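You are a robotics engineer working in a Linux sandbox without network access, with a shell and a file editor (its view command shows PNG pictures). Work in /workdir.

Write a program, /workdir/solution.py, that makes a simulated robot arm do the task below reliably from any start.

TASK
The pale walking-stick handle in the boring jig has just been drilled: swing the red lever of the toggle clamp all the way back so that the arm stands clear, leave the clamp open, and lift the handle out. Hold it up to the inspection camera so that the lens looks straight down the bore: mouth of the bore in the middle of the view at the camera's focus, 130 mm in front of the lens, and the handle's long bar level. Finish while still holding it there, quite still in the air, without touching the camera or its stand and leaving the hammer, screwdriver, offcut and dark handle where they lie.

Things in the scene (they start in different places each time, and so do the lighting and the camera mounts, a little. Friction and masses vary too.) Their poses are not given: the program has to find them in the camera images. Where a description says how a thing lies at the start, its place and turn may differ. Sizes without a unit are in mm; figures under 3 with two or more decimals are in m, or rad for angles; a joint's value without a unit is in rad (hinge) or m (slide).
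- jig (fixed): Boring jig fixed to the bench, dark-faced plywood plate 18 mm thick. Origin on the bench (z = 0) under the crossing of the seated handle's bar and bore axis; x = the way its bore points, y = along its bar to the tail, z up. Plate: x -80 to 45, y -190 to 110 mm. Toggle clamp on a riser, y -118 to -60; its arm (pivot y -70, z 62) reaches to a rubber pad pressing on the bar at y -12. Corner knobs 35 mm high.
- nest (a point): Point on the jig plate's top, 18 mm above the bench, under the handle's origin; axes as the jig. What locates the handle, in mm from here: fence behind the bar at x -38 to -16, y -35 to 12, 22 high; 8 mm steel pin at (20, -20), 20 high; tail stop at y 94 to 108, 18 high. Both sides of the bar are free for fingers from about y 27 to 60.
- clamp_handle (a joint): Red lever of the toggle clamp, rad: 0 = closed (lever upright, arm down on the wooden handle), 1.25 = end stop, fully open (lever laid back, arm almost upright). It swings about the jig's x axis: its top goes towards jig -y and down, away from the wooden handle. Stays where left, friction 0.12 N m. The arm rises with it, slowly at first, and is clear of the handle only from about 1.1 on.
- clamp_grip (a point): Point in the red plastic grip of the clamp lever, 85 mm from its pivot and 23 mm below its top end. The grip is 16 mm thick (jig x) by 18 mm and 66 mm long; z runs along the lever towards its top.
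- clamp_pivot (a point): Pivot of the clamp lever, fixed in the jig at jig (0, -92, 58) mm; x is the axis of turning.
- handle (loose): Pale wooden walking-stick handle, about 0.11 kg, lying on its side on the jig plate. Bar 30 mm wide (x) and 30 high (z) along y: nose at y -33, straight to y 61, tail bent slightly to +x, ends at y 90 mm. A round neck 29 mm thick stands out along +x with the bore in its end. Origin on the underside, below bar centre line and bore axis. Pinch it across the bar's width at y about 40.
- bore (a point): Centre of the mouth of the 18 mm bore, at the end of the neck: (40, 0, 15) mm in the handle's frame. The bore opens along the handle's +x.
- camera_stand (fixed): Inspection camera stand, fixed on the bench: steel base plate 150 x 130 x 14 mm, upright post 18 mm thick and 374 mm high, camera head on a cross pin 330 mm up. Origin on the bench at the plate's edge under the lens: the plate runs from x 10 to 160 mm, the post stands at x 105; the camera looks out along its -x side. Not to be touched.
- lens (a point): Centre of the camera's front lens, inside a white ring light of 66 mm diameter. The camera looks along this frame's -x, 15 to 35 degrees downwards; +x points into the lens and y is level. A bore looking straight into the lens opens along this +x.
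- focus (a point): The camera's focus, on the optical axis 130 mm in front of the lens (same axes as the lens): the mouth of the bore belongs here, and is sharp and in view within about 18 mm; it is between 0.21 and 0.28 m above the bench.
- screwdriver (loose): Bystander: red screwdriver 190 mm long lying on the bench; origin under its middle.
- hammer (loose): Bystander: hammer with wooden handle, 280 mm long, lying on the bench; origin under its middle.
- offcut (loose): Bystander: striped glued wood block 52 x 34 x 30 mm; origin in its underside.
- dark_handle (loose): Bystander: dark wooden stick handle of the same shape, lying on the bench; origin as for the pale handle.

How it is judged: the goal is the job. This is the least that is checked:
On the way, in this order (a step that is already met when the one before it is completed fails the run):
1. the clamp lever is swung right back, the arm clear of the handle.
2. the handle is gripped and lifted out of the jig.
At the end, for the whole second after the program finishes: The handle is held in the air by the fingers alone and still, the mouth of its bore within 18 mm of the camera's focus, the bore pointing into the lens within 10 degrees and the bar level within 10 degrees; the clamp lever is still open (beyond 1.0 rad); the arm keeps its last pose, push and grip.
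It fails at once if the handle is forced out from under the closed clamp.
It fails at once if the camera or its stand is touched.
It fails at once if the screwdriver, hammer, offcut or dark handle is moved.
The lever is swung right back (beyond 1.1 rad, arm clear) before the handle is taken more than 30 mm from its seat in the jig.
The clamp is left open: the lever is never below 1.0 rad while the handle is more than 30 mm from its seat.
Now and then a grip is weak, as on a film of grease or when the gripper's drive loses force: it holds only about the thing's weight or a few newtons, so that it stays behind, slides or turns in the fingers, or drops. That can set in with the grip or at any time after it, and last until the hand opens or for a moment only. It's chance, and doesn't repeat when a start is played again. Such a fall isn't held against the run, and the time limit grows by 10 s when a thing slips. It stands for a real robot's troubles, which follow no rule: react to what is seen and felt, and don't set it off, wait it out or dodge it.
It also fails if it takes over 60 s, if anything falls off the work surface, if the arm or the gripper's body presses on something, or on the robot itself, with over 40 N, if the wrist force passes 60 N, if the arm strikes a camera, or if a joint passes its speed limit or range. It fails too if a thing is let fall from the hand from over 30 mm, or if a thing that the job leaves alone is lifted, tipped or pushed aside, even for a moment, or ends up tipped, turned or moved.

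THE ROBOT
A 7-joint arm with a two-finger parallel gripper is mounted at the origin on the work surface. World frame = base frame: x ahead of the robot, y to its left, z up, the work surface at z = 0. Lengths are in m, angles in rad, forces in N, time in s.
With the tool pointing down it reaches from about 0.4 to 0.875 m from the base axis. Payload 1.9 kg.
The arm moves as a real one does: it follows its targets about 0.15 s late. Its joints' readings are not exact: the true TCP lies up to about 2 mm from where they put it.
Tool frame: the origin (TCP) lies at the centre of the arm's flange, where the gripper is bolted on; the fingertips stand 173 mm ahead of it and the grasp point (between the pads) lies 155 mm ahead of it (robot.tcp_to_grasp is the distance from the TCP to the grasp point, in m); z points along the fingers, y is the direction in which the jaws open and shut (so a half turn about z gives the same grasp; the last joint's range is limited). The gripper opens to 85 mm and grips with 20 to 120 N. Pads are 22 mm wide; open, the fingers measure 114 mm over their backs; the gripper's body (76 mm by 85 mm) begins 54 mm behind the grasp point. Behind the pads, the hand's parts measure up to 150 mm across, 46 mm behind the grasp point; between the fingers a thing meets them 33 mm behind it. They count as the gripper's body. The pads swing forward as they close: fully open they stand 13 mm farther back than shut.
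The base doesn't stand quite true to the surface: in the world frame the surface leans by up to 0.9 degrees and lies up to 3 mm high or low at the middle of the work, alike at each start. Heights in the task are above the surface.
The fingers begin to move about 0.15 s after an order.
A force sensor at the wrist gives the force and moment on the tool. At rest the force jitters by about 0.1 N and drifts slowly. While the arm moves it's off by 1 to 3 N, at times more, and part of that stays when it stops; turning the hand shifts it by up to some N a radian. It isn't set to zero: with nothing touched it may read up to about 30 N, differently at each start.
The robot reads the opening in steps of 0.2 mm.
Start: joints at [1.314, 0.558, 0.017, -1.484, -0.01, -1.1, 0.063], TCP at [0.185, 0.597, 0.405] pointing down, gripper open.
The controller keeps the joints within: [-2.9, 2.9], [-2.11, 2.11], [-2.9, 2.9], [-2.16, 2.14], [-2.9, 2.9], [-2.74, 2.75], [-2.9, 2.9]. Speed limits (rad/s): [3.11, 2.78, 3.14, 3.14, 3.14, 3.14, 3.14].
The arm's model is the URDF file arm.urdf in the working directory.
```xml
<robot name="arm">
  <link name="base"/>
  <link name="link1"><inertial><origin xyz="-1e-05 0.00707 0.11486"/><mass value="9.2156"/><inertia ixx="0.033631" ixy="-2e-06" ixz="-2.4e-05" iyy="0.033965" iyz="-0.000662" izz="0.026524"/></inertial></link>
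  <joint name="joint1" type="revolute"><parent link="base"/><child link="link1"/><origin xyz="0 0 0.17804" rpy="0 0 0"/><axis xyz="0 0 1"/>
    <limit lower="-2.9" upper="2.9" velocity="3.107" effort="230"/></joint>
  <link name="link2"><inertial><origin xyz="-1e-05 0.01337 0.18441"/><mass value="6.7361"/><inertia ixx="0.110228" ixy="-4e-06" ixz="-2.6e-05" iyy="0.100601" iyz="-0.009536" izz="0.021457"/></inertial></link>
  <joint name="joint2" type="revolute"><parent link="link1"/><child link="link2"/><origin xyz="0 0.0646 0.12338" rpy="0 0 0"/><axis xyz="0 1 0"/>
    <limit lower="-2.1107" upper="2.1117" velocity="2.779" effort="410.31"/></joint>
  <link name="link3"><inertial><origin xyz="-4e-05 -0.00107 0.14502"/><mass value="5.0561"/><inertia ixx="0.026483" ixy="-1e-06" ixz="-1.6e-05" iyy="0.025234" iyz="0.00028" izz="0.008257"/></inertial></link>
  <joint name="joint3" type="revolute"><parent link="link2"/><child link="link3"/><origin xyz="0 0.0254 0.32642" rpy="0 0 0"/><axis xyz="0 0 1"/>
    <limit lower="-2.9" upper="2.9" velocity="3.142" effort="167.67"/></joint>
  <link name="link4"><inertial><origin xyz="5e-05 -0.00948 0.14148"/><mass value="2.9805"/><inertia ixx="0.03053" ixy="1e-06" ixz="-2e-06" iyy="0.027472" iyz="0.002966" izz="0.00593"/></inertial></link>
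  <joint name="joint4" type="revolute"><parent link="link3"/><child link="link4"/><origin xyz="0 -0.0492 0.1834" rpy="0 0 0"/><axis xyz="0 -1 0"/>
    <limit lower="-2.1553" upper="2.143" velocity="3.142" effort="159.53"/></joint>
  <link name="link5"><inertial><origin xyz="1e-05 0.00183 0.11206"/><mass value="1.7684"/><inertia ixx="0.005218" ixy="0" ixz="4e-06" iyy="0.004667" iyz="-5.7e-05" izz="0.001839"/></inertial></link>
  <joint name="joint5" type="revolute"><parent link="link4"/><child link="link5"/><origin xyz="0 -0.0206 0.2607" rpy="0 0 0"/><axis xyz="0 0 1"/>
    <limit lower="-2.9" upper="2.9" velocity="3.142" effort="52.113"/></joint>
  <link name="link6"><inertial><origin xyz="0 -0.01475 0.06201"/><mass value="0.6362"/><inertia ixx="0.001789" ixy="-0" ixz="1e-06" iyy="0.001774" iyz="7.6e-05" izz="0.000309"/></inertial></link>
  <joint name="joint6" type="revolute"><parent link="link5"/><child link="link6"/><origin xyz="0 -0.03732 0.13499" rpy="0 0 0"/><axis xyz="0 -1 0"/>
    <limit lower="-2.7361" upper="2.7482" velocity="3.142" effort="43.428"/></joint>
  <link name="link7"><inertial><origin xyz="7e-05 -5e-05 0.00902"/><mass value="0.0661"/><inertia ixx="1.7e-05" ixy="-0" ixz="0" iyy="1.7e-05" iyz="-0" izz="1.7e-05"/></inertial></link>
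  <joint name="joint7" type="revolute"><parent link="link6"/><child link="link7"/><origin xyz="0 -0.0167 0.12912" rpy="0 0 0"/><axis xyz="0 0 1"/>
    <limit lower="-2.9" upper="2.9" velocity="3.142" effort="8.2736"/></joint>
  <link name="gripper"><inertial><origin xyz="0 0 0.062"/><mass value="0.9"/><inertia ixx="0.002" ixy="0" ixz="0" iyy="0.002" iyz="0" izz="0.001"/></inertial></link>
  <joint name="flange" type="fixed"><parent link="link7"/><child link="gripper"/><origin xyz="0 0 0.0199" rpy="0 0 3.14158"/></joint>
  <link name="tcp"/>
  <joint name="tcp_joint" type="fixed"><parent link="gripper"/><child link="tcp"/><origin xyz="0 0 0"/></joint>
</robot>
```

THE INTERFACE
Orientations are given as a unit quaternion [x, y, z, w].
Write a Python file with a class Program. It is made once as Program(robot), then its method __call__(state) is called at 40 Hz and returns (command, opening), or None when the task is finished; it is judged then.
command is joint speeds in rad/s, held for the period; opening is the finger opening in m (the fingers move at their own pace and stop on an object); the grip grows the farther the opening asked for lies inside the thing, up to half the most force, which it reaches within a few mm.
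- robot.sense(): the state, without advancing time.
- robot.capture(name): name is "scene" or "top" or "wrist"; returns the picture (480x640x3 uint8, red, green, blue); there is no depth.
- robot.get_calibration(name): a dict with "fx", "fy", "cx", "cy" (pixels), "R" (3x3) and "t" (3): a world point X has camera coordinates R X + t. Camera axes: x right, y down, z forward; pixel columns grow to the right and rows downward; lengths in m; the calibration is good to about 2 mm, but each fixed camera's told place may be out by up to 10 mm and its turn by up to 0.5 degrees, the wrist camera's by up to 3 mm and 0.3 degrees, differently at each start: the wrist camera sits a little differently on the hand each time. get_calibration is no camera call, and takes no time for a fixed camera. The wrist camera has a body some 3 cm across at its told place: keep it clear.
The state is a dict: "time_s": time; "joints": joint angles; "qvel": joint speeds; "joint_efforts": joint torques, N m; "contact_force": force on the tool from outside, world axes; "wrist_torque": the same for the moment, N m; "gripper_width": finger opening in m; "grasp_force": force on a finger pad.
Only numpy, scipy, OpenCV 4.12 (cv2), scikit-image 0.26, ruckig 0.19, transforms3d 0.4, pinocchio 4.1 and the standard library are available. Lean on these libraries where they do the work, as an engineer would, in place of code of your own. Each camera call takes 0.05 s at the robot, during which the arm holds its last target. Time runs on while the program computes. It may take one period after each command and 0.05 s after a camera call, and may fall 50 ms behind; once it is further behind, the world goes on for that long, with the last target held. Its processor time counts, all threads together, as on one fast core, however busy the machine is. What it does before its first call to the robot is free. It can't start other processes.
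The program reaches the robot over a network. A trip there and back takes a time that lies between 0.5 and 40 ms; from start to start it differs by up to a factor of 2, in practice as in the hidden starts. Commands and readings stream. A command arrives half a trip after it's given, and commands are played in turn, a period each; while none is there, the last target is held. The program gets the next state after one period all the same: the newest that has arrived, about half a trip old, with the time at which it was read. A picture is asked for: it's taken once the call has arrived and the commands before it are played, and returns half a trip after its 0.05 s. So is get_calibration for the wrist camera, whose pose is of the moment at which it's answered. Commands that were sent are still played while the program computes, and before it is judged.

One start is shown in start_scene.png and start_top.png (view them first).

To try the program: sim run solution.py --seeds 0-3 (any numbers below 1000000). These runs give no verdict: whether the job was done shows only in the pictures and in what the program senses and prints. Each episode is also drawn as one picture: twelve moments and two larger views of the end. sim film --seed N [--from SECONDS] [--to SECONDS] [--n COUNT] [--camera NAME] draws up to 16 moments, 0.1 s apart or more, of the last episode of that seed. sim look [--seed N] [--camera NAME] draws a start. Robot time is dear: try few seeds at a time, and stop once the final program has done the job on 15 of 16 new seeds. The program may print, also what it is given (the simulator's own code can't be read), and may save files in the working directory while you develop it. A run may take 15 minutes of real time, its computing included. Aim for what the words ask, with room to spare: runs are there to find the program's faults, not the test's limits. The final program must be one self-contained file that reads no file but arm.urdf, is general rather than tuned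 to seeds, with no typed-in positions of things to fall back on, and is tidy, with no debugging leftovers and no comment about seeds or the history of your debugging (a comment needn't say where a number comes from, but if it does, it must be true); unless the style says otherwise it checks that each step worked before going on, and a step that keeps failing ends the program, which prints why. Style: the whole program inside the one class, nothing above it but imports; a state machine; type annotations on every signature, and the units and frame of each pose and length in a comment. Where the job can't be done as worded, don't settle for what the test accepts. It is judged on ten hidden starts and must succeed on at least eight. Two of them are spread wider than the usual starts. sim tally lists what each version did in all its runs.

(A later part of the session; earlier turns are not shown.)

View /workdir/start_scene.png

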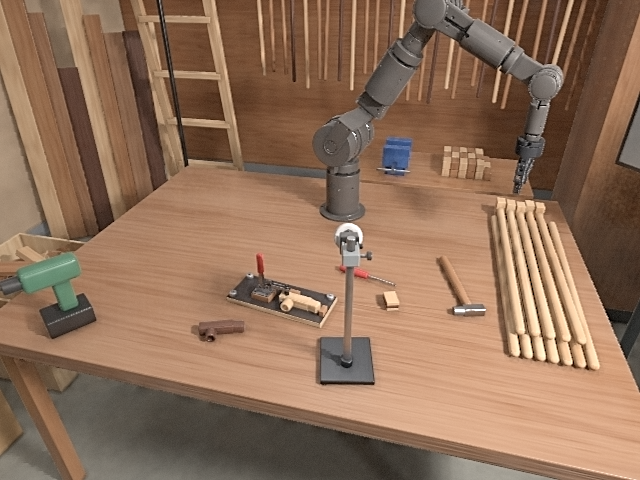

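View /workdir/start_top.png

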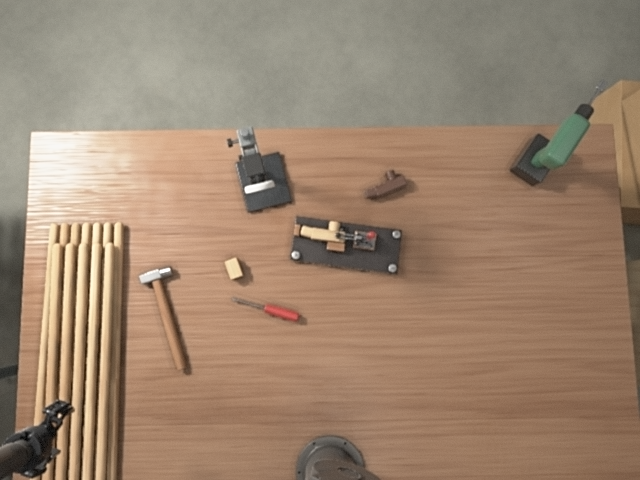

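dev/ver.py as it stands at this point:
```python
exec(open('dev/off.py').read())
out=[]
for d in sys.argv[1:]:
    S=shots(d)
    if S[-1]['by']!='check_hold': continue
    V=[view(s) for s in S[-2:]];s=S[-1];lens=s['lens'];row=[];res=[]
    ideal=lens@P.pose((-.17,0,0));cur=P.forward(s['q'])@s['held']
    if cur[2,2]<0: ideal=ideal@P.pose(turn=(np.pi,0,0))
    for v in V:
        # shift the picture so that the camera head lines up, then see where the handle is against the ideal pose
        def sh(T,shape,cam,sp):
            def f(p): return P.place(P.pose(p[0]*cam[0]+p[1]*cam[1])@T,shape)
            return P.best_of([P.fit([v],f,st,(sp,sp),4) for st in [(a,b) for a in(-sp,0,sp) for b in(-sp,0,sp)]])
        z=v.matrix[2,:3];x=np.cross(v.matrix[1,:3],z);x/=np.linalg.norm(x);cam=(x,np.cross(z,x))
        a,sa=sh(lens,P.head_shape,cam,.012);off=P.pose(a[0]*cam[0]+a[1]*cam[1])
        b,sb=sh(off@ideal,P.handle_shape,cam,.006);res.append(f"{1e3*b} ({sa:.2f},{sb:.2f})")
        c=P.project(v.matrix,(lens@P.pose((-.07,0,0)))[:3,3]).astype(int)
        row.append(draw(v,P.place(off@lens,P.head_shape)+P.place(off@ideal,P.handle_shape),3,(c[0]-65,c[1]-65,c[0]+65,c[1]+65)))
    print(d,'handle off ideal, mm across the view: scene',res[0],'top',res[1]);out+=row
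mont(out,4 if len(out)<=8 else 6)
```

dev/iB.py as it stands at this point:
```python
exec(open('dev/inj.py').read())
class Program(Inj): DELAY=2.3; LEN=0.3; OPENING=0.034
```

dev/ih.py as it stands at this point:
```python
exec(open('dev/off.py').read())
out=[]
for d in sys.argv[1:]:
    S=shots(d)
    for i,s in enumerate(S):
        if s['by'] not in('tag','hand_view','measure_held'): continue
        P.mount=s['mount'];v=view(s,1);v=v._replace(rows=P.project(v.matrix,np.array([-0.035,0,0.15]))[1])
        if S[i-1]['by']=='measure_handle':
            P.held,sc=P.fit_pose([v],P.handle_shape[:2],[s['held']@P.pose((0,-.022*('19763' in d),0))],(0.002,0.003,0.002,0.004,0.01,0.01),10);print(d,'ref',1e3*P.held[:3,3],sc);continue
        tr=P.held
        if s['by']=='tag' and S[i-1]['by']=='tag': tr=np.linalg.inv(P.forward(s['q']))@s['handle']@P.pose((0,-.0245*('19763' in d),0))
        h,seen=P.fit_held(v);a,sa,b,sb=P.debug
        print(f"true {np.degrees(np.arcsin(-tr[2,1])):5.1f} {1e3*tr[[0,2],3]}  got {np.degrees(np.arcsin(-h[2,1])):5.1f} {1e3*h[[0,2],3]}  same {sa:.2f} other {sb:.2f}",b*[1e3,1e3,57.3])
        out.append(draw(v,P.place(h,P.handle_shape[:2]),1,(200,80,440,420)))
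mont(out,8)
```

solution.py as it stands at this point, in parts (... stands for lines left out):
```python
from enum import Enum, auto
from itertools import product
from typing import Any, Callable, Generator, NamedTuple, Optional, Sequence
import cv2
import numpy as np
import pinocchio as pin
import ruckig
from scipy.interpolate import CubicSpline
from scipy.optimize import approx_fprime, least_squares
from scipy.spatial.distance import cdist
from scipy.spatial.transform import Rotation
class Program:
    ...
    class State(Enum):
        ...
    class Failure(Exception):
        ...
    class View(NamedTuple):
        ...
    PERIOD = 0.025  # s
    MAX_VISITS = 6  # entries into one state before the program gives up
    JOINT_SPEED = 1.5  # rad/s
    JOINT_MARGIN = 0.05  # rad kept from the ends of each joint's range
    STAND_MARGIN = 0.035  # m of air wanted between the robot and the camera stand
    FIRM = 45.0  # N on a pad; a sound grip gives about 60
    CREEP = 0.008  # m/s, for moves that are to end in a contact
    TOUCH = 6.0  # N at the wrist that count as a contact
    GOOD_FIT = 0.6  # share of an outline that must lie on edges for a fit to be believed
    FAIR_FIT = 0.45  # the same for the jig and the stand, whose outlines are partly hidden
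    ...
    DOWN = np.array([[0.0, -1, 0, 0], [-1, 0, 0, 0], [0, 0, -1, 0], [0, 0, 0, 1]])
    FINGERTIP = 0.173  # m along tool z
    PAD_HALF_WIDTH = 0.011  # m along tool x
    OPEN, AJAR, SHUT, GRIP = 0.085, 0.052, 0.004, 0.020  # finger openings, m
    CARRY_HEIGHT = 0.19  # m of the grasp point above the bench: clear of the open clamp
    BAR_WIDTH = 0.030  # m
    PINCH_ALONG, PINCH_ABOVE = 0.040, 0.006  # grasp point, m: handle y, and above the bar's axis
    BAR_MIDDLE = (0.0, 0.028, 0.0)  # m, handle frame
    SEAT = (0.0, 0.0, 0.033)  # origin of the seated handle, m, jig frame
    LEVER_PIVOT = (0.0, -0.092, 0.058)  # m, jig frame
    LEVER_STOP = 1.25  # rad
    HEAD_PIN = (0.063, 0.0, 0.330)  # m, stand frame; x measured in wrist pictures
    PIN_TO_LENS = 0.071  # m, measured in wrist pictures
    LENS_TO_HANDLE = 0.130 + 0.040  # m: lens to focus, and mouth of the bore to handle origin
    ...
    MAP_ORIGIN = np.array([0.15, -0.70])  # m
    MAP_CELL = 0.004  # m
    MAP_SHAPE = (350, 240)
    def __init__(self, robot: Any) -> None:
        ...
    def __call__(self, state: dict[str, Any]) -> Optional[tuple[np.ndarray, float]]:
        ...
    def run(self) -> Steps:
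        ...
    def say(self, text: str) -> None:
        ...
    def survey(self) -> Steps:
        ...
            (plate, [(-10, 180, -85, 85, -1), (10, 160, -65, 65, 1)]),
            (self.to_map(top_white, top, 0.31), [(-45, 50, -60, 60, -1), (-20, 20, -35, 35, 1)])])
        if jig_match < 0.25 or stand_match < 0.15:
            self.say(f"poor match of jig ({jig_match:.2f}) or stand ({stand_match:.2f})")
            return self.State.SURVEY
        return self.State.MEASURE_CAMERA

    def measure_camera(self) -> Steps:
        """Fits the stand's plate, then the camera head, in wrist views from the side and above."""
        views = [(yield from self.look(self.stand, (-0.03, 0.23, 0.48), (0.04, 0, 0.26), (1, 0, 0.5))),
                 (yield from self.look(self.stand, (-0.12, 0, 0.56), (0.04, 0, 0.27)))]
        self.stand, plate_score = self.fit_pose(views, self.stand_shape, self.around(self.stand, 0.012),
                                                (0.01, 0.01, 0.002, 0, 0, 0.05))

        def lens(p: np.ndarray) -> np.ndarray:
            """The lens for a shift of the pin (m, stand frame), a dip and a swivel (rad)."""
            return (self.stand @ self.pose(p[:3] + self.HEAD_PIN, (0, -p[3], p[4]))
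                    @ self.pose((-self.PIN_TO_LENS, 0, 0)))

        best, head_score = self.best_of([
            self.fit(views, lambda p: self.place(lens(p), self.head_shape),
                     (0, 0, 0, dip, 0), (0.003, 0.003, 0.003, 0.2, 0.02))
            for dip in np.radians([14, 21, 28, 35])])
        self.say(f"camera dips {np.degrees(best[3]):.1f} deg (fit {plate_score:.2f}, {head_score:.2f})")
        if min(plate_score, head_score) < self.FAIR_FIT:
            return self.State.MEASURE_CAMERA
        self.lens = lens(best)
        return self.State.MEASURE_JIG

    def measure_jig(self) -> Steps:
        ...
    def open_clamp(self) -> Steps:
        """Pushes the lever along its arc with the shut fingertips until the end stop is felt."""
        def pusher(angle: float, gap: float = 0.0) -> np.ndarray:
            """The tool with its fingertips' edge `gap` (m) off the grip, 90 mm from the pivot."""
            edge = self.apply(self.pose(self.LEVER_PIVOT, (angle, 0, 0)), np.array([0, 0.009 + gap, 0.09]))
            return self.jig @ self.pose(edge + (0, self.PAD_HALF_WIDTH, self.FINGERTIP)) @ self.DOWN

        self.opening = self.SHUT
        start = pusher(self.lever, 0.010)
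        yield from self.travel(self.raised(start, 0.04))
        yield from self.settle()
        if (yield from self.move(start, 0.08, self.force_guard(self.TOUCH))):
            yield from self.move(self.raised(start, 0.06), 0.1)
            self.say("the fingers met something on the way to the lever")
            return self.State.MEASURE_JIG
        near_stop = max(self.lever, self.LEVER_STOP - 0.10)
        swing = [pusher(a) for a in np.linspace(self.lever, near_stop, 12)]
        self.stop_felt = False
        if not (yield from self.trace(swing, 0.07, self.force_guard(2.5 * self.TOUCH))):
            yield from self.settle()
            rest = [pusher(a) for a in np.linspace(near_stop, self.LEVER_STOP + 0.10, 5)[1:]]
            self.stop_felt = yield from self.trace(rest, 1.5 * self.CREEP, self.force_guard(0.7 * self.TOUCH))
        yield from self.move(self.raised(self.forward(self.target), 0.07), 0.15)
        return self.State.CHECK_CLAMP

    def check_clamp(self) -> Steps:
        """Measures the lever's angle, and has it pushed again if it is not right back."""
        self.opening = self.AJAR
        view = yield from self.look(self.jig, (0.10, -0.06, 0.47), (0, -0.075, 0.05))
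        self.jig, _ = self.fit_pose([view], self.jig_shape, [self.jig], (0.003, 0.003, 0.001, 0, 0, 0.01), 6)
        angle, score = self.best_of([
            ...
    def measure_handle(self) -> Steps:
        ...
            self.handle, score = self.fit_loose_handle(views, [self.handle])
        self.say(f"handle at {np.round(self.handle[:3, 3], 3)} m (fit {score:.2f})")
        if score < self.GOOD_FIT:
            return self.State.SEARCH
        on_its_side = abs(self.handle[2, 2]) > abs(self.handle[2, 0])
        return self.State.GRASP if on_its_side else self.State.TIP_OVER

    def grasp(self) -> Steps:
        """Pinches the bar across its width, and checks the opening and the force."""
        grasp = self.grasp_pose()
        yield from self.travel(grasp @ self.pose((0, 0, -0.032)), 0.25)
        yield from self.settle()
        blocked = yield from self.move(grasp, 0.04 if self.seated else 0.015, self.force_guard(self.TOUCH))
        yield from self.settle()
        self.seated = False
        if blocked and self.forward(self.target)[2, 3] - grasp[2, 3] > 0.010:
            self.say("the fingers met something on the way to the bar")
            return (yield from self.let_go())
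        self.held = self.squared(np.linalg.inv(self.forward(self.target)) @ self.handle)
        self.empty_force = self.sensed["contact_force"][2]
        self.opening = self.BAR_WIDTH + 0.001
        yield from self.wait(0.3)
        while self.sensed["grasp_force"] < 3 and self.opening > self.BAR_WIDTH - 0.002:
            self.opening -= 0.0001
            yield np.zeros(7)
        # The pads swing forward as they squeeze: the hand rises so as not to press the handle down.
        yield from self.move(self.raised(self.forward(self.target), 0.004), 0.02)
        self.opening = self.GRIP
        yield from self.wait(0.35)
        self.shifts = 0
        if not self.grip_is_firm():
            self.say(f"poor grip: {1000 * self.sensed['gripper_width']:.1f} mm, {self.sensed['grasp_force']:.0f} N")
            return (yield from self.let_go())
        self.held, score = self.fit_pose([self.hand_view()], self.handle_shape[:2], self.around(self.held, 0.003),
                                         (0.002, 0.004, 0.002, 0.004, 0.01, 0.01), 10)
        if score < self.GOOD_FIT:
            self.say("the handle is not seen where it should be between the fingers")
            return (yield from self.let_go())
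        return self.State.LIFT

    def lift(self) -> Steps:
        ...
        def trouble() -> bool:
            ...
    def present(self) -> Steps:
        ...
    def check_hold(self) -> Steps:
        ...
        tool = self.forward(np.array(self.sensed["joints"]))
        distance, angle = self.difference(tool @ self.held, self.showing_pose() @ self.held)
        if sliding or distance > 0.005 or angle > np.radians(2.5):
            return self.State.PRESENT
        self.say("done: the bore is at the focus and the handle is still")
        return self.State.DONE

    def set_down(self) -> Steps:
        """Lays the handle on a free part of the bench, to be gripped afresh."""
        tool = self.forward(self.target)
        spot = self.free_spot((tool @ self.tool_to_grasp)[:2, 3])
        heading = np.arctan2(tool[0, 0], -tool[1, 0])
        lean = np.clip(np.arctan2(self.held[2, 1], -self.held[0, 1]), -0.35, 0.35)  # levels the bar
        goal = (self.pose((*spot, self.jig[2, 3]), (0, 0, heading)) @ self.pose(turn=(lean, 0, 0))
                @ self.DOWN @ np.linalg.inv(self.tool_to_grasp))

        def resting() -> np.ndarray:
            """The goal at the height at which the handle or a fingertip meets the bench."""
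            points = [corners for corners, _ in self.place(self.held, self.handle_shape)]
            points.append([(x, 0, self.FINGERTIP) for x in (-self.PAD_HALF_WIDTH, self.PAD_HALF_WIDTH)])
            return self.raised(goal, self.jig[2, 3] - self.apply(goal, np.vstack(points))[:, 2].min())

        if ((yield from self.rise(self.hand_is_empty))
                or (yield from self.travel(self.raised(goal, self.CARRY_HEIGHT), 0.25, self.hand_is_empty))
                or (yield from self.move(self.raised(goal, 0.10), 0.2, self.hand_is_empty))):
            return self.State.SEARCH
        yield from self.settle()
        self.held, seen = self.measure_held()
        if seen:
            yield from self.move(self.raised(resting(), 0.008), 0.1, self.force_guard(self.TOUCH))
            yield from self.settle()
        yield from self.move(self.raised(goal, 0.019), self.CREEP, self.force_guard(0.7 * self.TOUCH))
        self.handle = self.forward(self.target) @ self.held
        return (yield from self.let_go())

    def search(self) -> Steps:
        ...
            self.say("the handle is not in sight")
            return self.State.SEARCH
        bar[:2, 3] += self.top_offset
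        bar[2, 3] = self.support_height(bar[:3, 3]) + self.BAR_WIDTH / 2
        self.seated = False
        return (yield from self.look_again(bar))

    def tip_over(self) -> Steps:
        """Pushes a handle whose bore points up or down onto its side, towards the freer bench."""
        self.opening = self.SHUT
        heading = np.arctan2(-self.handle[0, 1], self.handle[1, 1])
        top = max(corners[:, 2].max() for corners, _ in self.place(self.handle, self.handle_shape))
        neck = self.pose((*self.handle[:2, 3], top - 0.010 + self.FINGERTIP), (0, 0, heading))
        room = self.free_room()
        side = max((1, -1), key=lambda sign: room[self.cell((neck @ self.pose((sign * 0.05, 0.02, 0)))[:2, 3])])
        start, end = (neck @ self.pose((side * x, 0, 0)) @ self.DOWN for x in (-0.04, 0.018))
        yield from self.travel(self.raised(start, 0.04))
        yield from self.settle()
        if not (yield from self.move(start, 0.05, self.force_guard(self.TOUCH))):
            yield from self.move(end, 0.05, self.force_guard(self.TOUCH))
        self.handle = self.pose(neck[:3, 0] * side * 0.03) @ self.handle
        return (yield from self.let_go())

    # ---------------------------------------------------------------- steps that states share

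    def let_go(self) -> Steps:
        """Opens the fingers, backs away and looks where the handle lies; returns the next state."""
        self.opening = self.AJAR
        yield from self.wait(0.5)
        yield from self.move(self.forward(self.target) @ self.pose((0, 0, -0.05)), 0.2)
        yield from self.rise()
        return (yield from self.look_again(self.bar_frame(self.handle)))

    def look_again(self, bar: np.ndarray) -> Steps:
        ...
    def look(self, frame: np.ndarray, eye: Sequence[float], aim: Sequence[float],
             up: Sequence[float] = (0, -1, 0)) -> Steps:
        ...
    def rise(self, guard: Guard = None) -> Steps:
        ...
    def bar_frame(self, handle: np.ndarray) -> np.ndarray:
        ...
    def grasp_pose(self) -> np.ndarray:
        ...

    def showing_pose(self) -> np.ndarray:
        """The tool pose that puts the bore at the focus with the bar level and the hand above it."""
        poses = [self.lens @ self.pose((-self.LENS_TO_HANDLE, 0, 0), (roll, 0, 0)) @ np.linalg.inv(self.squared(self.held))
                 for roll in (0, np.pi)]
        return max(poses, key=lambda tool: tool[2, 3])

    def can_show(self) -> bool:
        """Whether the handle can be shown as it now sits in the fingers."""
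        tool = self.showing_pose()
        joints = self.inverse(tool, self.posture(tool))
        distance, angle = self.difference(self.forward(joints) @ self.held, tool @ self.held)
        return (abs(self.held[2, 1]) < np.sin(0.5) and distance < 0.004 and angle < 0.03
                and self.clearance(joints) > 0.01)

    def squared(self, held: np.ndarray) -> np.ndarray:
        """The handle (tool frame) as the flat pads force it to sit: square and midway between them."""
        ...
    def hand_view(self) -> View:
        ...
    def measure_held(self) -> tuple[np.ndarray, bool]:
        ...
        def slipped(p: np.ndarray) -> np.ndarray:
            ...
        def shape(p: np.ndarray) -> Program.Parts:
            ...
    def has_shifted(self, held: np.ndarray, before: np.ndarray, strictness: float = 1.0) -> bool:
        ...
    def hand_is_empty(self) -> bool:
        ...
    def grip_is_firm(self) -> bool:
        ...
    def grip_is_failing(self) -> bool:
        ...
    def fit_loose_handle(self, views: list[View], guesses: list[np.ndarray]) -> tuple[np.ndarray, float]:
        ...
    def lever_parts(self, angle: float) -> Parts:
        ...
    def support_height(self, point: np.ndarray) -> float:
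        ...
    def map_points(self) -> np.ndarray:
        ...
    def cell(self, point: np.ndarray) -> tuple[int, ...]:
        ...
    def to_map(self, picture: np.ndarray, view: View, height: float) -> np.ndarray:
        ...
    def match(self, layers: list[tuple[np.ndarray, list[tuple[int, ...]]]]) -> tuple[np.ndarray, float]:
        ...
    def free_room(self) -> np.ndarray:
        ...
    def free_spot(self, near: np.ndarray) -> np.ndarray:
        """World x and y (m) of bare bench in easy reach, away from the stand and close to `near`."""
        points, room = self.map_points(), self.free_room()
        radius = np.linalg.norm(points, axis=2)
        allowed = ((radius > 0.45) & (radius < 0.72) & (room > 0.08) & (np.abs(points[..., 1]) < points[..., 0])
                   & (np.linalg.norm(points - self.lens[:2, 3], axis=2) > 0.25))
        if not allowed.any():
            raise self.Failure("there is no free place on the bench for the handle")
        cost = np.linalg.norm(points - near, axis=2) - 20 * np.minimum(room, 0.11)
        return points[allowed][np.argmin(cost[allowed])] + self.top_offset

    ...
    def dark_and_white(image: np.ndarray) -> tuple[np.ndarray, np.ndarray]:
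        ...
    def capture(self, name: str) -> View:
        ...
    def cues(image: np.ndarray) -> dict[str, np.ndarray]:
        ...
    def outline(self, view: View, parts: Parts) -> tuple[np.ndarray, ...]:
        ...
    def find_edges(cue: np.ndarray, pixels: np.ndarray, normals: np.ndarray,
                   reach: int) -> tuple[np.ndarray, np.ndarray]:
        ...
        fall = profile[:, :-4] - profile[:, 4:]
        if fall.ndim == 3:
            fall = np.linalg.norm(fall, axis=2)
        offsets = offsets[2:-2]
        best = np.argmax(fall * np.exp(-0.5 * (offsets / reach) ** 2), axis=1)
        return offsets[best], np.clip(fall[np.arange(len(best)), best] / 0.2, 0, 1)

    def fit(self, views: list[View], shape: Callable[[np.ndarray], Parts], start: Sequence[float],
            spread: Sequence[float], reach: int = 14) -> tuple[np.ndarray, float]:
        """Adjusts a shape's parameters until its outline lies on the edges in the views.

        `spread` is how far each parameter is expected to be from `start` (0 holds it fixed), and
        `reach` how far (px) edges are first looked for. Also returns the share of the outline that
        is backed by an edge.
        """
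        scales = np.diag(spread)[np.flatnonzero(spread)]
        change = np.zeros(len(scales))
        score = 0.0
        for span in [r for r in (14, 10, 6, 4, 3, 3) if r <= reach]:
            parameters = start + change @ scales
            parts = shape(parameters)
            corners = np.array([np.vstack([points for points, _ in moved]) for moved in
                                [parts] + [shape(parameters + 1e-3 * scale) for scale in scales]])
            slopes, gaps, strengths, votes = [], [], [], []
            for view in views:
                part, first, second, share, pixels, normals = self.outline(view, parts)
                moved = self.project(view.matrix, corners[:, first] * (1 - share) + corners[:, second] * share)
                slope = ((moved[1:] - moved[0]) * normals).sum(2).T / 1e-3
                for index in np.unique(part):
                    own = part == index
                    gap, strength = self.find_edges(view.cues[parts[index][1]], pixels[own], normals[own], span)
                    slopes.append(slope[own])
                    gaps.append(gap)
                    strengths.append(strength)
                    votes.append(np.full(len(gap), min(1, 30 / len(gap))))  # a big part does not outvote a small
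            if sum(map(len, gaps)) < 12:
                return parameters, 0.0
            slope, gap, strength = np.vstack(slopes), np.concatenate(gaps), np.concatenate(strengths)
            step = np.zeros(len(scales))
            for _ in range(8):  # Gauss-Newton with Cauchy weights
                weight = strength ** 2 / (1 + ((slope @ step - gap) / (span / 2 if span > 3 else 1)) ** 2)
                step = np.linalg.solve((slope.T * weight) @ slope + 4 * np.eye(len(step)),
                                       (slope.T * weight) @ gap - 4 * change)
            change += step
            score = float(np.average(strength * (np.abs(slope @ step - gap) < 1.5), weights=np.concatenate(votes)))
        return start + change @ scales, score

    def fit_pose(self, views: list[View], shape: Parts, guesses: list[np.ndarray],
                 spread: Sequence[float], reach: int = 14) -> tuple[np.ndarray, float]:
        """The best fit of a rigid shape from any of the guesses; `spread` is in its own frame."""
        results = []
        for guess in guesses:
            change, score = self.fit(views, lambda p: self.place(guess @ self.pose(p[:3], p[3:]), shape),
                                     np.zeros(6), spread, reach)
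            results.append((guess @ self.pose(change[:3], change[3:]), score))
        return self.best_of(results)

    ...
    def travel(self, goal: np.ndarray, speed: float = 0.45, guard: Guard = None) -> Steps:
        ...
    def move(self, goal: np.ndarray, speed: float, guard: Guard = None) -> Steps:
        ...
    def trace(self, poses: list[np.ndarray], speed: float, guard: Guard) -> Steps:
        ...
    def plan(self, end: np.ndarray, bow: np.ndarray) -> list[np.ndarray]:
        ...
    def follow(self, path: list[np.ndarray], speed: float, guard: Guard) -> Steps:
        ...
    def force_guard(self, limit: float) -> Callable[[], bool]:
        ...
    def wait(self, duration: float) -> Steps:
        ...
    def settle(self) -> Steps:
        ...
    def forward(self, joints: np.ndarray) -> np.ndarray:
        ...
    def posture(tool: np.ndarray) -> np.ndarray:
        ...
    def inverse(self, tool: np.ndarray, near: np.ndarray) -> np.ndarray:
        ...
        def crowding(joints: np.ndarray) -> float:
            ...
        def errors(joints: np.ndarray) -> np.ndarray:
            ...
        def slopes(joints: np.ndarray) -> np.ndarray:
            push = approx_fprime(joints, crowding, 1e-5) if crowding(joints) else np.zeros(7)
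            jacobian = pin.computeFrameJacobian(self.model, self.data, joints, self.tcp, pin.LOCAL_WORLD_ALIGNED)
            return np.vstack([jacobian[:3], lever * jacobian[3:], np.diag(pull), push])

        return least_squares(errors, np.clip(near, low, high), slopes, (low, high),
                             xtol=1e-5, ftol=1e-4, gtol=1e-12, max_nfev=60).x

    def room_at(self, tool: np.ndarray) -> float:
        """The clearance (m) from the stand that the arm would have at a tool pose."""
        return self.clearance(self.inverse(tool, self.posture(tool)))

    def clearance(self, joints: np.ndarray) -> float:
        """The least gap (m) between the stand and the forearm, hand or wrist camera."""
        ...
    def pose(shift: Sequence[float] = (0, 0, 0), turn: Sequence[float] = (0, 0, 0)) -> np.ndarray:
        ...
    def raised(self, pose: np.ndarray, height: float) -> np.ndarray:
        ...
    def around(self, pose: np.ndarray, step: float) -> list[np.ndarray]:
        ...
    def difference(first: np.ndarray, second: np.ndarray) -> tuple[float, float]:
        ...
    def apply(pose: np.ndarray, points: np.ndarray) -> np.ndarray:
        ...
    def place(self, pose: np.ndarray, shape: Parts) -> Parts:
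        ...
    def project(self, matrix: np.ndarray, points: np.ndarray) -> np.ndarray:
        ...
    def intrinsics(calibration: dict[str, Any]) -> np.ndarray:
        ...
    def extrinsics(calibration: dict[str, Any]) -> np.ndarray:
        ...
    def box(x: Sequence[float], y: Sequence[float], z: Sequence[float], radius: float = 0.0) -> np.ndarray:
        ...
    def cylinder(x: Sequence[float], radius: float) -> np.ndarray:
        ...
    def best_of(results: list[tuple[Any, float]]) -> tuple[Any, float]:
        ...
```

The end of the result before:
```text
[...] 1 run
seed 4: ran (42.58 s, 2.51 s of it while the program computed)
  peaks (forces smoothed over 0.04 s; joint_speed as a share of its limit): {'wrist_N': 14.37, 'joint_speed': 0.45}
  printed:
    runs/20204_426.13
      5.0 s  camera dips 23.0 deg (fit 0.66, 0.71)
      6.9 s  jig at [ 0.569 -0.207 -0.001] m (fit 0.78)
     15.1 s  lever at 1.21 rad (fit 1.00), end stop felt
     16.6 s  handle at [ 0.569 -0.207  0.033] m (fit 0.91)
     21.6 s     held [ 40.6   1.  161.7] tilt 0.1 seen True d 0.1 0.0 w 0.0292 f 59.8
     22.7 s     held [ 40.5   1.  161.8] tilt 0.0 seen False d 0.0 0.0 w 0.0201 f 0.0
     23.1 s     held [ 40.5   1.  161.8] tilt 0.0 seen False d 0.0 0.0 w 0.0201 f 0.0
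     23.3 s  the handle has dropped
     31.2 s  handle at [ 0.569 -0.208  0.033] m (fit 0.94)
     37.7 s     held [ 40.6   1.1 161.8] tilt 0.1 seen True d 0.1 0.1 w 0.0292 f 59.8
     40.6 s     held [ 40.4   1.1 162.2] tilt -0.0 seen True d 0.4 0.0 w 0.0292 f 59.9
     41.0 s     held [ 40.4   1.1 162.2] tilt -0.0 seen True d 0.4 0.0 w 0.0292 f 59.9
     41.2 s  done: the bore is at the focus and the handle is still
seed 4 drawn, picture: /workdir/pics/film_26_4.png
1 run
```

```bash
cd /workdir; sim film --seed 2 --from 31.5 --to 39 --n 12 --camera wrist; python - <<'E'
exec(open('dev/off.py').read())
S=shots(glob.glob('runs/20150*')[0]);o=[]
for i,s in enumerate(S[:-1]):
    if i>10 and s['name']=='wrist':
        h=S[i+1]['handle'];print(s['by'],s['t'],h[:3,3]*1e3,h[2,:3]);o.append(draw(view(s),P.place(h,P.handle_shape),2,(170,20,470,300)))
mont(o,3)
E
```

View /workdir/m1.png

```text
picture: /workdir/pics/part_0_2.png
look_again 30.3167 [527.02 157.11  15.28] [1. 0. 0.]
measure_handle 31.8083 [497.6  159.42  14.48] [1. 0. 0.]
look_again 38.7167 [478.85 158.15  16.  ] [-0.  0. -1.]
look_again 43.2667 [456.42 173.22  15.34] [1. 0. 0.]
measure_handle 45.3833 [477.69 150.82  15.67] [1. 0. 0.]
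look_again 52.8583 [492.3  151.49  15.84] [0. 0. 1.]
look_again 57.5833 [511.35 132.19  15.11] [1. 0. 0.]
```

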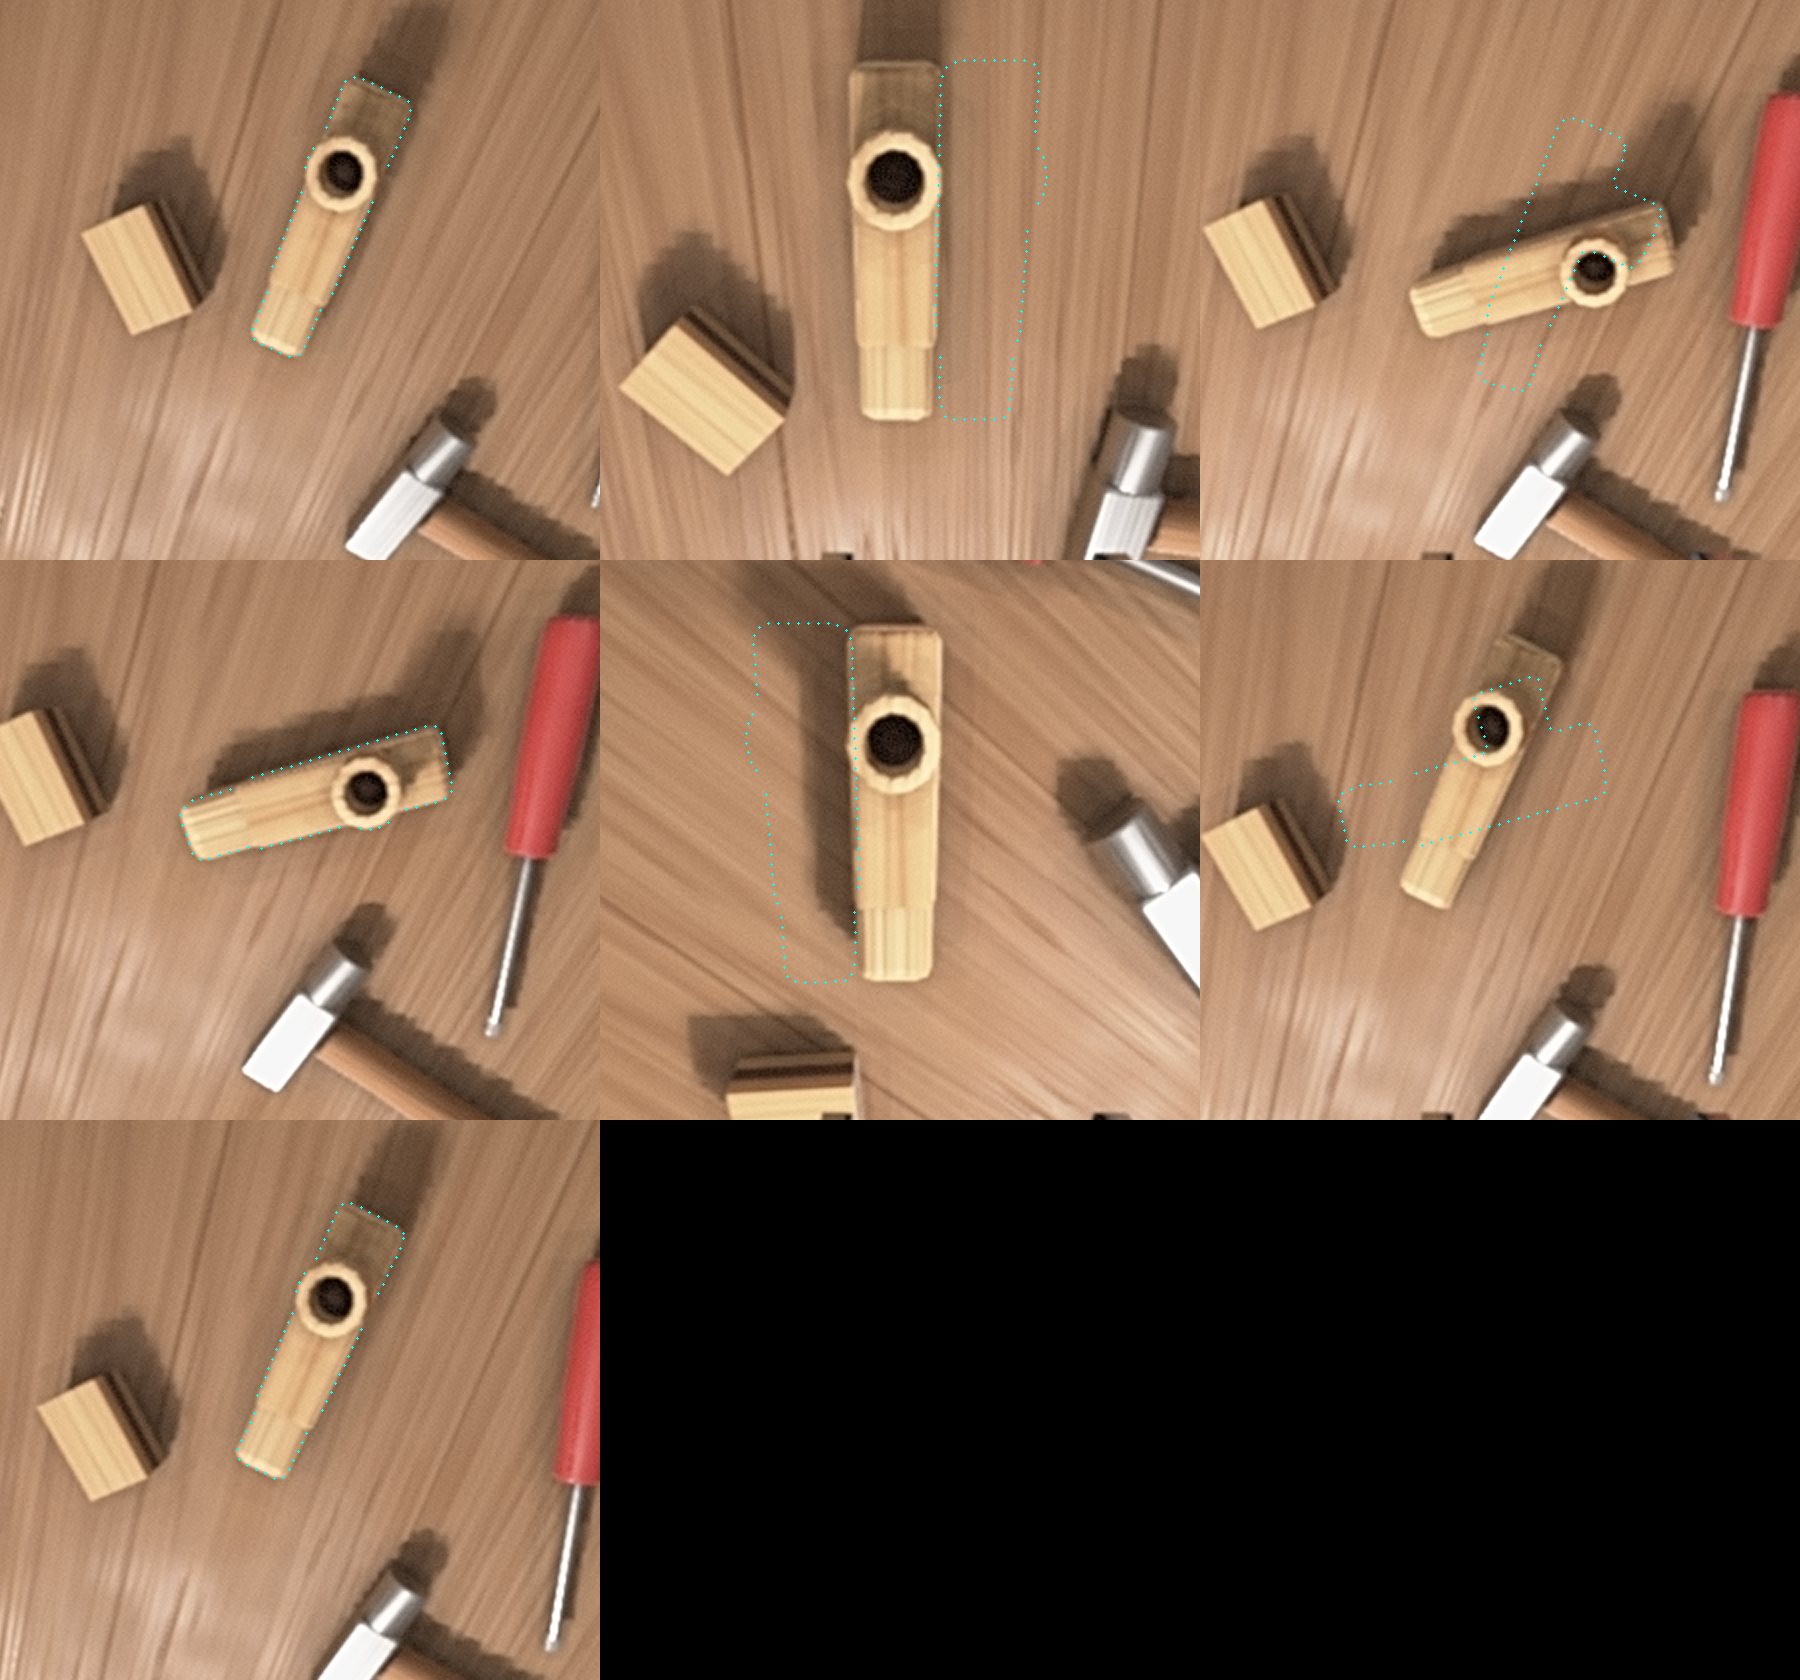

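```bash
cd /workdir; python - <<'E'
exec(open('dev/ed.py').read())
method('grasp','''
    def grasp(self) -> Steps:
        """Pinches the bar across its width, and checks that the handle sits where it should."""
        if not (yield from self.pinch(self.grasp_pose())):
            return (yield from self.let_go())
        guesses = self.around(self.squared(self.held), 0.003)
        self.held, score = self.fit_pose([self.hand_view()], self.handle_shape[:2], guesses,
                                         (0.002, 0.004, 0.002, 0.004, 0.01, 0.01), 10)
        if score < self.GOOD_FIT:
            self.say("the handle is not seen where it should be between the fingers")
            return (yield from self.let_go())
        self.shifts = 0
        return self.State.LIFT
''')
method('set_down','''
    def set_down(self) -> Steps:
        """Lays the handle on a free part of the bench, to be gripped afresh."""
        levelling = np.clip(np.arctan2(self.held[2, 1], -self.held[0, 1]), -0.35, 0.35)
        if not (yield from self.carry_to_bench(levelling)):
            return self.State.SEARCH
        self.held, seen = self.measure_held()
        return (yield from self.put_down(seen))
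''')
method('tip_over','''
    def tip_over(self) -> Steps:
        """Takes a handle whose bore points up by its round neck, and rolls it onto its side."""
        lean = 0.5  # rad one way at the grip and the other way at the release
        neck = self.bar_frame(self.handle) @ self.pose((0, -self.BAR_MIDDLE[1], 0.025))
        grasps = [neck @ self.pose(turn=(lean, 0, heading)) @ self.DOWN @ self.pose((0, 0, -self.FINGERTIP))
                  for heading in (-np.pi / 2, np.pi / 2)]
        if not (yield from self.pinch(max(grasps, key=lambda tool: tool[0, 3] ** 2 + tool[1, 3] ** 2
                                          if self.room_at(tool) > 0.6 * self.STAND_MARGIN else 0))):
            return (yield from self.let_go())
        if not (yield from self.carry_to_bench(-lean)):
            return self.State.SEARCH
        return (yield from self.put_down(True))
''')
rep('''    def let_go(''','''    def pinch(self, grasp: np.ndarray) -> Steps:
        """Comes down to a tool pose and shuts the fingers on the handle; returns whether they hold it."""
        yield from self.travel(grasp @ self.pose((0, 0, -0.030)), 0.25)
        yield from self.settle()
        blocked = yield from self.move(grasp, 0.04 if self.seated else 0.018, self.force_guard(self.TOUCH))
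        yield from self.settle()
        self.seated = False
        if blocked and self.forward(self.target)[2, 3] - grasp[2, 3] > 0.010:
            self.say("the fingers met something on the way to the handle")
            return False
        self.held = np.linalg.inv(self.forward(self.target)) @ self.handle
        self.empty_force = self.sensed["contact_force"][2]
        self.opening = self.BAR_WIDTH + 0.001
        yield from self.wait(0.3)
        while self.sensed["grasp_force"] < 3 and self.opening > self.BAR_WIDTH - 0.003:
            self.opening -= 0.0001
            yield np.zeros(7)
        # The pads swing forward as they squeeze: the hand rises so as not to press the handle down.
        yield from self.move(self.raised(self.forward(self.target), 0.004), 0.02)
        self.opening = self.GRIP
        yield from self.wait(0.35)
        if self.grip_is_failing():
            self.say(f"poor grip: {1000 * self.sensed['gripper_width']:.1f} mm, {self.sensed['grasp_force']:.0f} N")
        return self.grip_is_firm()

    def carry_to_bench(self, lean: float) -> Steps:
        """Takes the handle above a free spot, the hand turned `lean` (rad) about the jaws' direction.

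        Returns whether the handle is still in the hand.
        """
        tool = self.forward(self.target)
        spot = self.free_spot((tool @ self.tool_to_grasp)[:2, 3])
        heading = np.arctan2(-tool[1, 1], -tool[0, 1])
        goals = [self.pose((*spot, self.jig[2, 3]), (lean, 0, heading + turn)) @ self.DOWN
                 @ np.linalg.inv(self.tool_to_grasp) for turn in (0, 0.8, -0.8, 1.6, -1.6)]
        goal = next((goal for goal in goals if self.can_reach(self.raised(goal, 0.02))), goals[0])
        dropped = ((yield from self.rise(self.hand_is_empty))
                   or (yield from self.travel(self.raised(goal, self.CARRY_HEIGHT), 0.3, self.hand_is_empty))
                   or (yield from self.travel(self.raised(goal, 0.10), 0.25, self.hand_is_empty)))
        yield from self.settle()
        return not dropped

    def put_down(self, known: bool) -> Steps:
        """Lowers the handle until it is felt to land, quickly at first if its pose is `known`."""
        tool = self.forward(self.target)
        tips = self.apply(tool, np.array([(side * self.PAD_HALF_WIDTH, 0, self.FINGERTIP) for side in (-1, 1)]))
        corners = np.vstack([tips] + [points for points, _ in self.place(tool @ self.held, self.handle_shape)])
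        if known:
            yield from self.move(self.raised(tool, self.jig[2, 3] + 0.007 - corners[:, 2].min()), 0.12)
            yield from self.settle()
        yield from self.move(self.raised(tool, self.jig[2, 3] + 0.001 - tips[:, 2].min()),
                             self.CREEP if known else 2 * self.CREEP, self.force_guard(0.7 * self.TOUCH))
        self.handle = self.forward(self.target) @ self.held
        return (yield from self.let_go())

    def let_go(''')
method('can_show','''
    def can_show(self) -> bool:
        """Whether the handle can be shown as it now sits in the fingers."""
        return abs(self.held[2, 1]) < np.sin(0.5) and self.can_reach(self.showing_pose())
''')
rep('''    def room_at(''','''    def can_reach(self, tool: np.ndarray) -> bool:
        """Whether the arm can take a tool pose, clear of the stand."""
        joints = self.inverse(tool, self.posture(tool))
        distance, angle = self.difference(self.forward(joints), tool)
        return distance < 0.003 and angle < 0.02 and self.clearance(joints) > 0.01

    def room_at(''')
rep('''        if not (yield from self.pinch(max(grasps, key=lambda tool: tool[0, 3] ** 2 + tool[1, 3] ** 2
                                          if self.room_at(tool) > 0.6 * self.STAND_MARGIN else 0))):
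''','''        if not (yield from self.pinch(max(grasps, key=lambda tool: (self.can_reach(tool), self.room_at(tool))))):
''')
rep('''        yield from self.settle()
        first, _ = self.measure_held()
        yield from self.wait(0.3)
        held, seen = self.measure_held()
        yield from self.wait(2 * self.PERIOD)
        if self.hand_is_empty():
            self.say("the handle has dropped")
            return self.State.SEARCH
''','''        yield from self.settle()
        if self.hand_is_empty():
            self.say("the handle has dropped")
            self.handle = self.forward(self.target) @ self.held
            short_fall = self.handle[2, 3] < 0.12
            return (yield from self.let_go()) if short_fall else self.State.SEARCH
        first, _ = self.measure_held()
        yield from self.wait(0.3)
        held, seen = self.measure_held()
        yield from self.wait(2 * self.PERIOD)
        if self.hand_is_empty():
            return self.State.CHECK_HOLD
''')
rep("np.minimum(room, 0.11)","np.minimum(room, 0.10)")
method('fit','''
    def fit(self, views: list[View], shape: Callable[[np.ndarray], Parts], start: Sequence[float],
            spread: Sequence[float], reach: int = 14) -> tuple[np.ndarray, float]:
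        """Adjusts a shape's parameters until its outline lies on the edges in the views.

        `spread` is how far each parameter is expected to be from `start` (0 holds it fixed), and
        `reach` how far (px) edges are first looked for. Where there are several views, each may
        also be shifted a little, for the calibration's error. Returns the parameters and the share
        of the outline that is backed by an edge.
        """
        scales = np.diag(spread)[np.flatnonzero(spread)]
        count = len(scales)
        slack = 0.5 * (len(views) > 1)  # px
        change = np.zeros(count + 2 * len(views))  # in units of `spread` and `slack`
        for span in [r for r in (14, 10, 6, 4, 3, 3) if r <= reach]:
            parameters = start + change[:count] @ scales
            parts = shape(parameters)
            corners = np.array([np.vstack([points for points, _ in moved]) for moved in
                                [parts] + [shape(parameters + 1e-3 * scale) for scale in scales]])
            found = []
            for number, view in enumerate(views):
                own_shift = slice(count + 2 * number, count + 2 * number + 2)
                part, first, second, share, pixels, normals = self.outline(view, parts)
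                moved = self.project(view.matrix, corners[:, first] * (1 - share) + corners[:, second] * share)
                slope = np.zeros((len(part), len(change)))
                slope[:, :count] = ((moved[1:] - moved[0]) * normals).sum(2).T / 1e-3
                slope[:, own_shift] = slack * normals
                for index in np.unique(part):
                    own = part == index
                    gap, strength = self.find_edges(view.cues[parts[index][1]],
                                                    pixels[own] + slack * change[own_shift], normals[own], span)
                    vote = np.full(len(gap), min(1, 30 / len(gap)))  # a big part does not outvote a small one
                    found.append((slope[own], gap, strength, vote))
            if sum(len(gap) for _, gap, _, _ in found) < 12:
                return parameters, 0.0
            slope, gap, strength, vote = map(np.concatenate, zip(*found))
            step = np.zeros(len(change))
            for _ in range(8):  # Gauss-Newton with Cauchy weights
                weight = strength ** 2 / (1 + ((slope @ step - gap) / (span / 2 if span > 3 else 1)) ** 2)
                step = np.linalg.solve((slope.T * weight) @ slope + 4 * np.eye(len(step)),
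                                       (slope.T * weight) @ gap - 4 * change)
            change += step
        on_edge = strength * (np.abs(slope @ step - gap) < 1.5)
        return start + change[:count] @ scales, float(np.average(on_edge, weights=vote))
''')
save()
E
cat > dev/cam.py <<'E'
exec(open('dev/off.py').read())
for d in sys.argv[1:]:
    S=shots(d)
    if len(S)<5 or S[2]['by'] not in('measure_camera','look') or S[4]['lens'][2,3]<.1 or S[4]['lens'][2,3]==.3: continue
    V=[view(S[2]),view(S[3])];it=iter(V);P.stand=S[2]['stand'];P.sensed={'time_s':0}
    def look(*a):
        yield 0
        return next(it)
    P.look=look
    print(d,'was %.1f'%np.degrees(np.arcsin(S[4]['lens'][2,0])),end='');list(P.measure_camera())
    print('      focus moved',1e3*((P.lens-S[4]['lens'])@[-.13,0,0,1])[:3],'pin off',1e3*(np.linalg.inv(P.stand)@P.lens@[.071,0,0,1])[:3]-[63,0,330],'z',1e3*P.stand[2,3])
E
python dev/cam.py runs/20*; python dev/ver.py runs/20110* runs/20204*; sim run dev/iB.py --seeds 2
```

```text
runs/20036_408.98 was 17.1  0.0 s  camera dips 17.0 deg (fit 0.78, 0.78)
      focus moved [-0.35  0.68  0.3 ] pin off [-0.21  1.97 -0.45] z -0.7910020257298349
runs/20036_431.76 was 14.3  0.0 s  camera dips 14.4 deg (fit 0.74, 0.71)
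      focus moved [-0.08 -1.2  -0.06] pin off [-0.25  2.05  0.55] z -1.331673672585294
runs/20037_414.07 was 14.5  0.0 s  camera dips 14.5 deg (fit 0.80, 0.87)
      focus moved [ 0.04 -0.17  0.19] pin off [-1.01  1.28  1.43] z -0.9849413993960195
runs/20037_415.39 was 18.9  0.0 s  camera dips 18.8 deg (fit 0.65, 0.78)
      focus moved [-0.32  0.4   0.48] pin off [ 1.9   1.66 -0.36] z -1.6837122305294256
runs/20110_433.10 was 14.3  0.0 s  camera dips 16.5 deg (fit 0.67, 0.55)
      focus moved [ 2.57  0.72 -6.9 ] pin off [ 3.72  0.92 -3.14] z -0.9602088366231807
runs/20150_416.26 was 23.5  0.0 s  camera dips 21.5 deg (fit 0.77, 0.76)
      focus moved [-2.64  0.98  5.52] pin off [-0.19  3.08 -0.67] z -0.8348326558639572
runs/20204_426.13 was 23.0  0.0 s  camera dips 23.2 deg (fit 0.73, 0.69)
      focus moved [ 0.49 -0.16 -0.68] pin off [ 0.88  1.84 -1.66] z -1.4541760820148748
runs/20110_433.10 handle off ideal, mm across the view: scene [ 0.08 -5.51] (0.72,0.94) top [-0.28 -1.93] (0.80,0.79)
runs/20204_426.13 handle off ideal, mm across the view: scene [-3.03 -1.38] (0.88,0.97) top [-3.37  1.3 ] (0.72,0.81)
seed 2: stopped at 60.00 s: out of time (60.0 s, 2.67 s of it while the program computed)
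  peaks (forces smoothed over 0.04 s; joint_speed as a share of its limit): {'wrist_N': 19.1, 'joint_speed': 0.47}
  printed:
    runs/20336_416.26
      5.4 s  camera dips 21.5 deg (fit 0.80, 0.75)
      7.2 s  jig at [ 0.418 -0.115  0.001] m (fit 0.89)
     15.5 s  lever at 1.24 rad (fit 1.00), end stop felt
     17.0 s  handle at [ 0.419 -0.115  0.034] m (fit 0.97)
     22.0 s     held [ 40.3   0.9 160.7] tilt 0.0 seen True d 0.1 0.0 w 0.0290 f 61.0
     24.8 s     held [ 40.3   0.9 160.6] tilt 0.0 seen False d 0.0 0.0 w 0.0317 f 0.0
     25.2 s     held [ 40.3   0.9 160.6] tilt 0.0 seen False d 0.0 0.0 w 0.0201 f 0.0
     25.6 s  the handle has dropped
     31.7 s  handle at [0.52  0.162 0.015] m (fit 0.97)
     40.1 s  poor grip: 20.1 mm, 0 N
     47.3 s  handle at [0.519 0.166 0.015] m (fit 0.96)
     55.7 s  poor grip: 20.1 mm, 0 N
seed 2 drawn, picture: /workdir/pics/film_27_2.png
1 run
```

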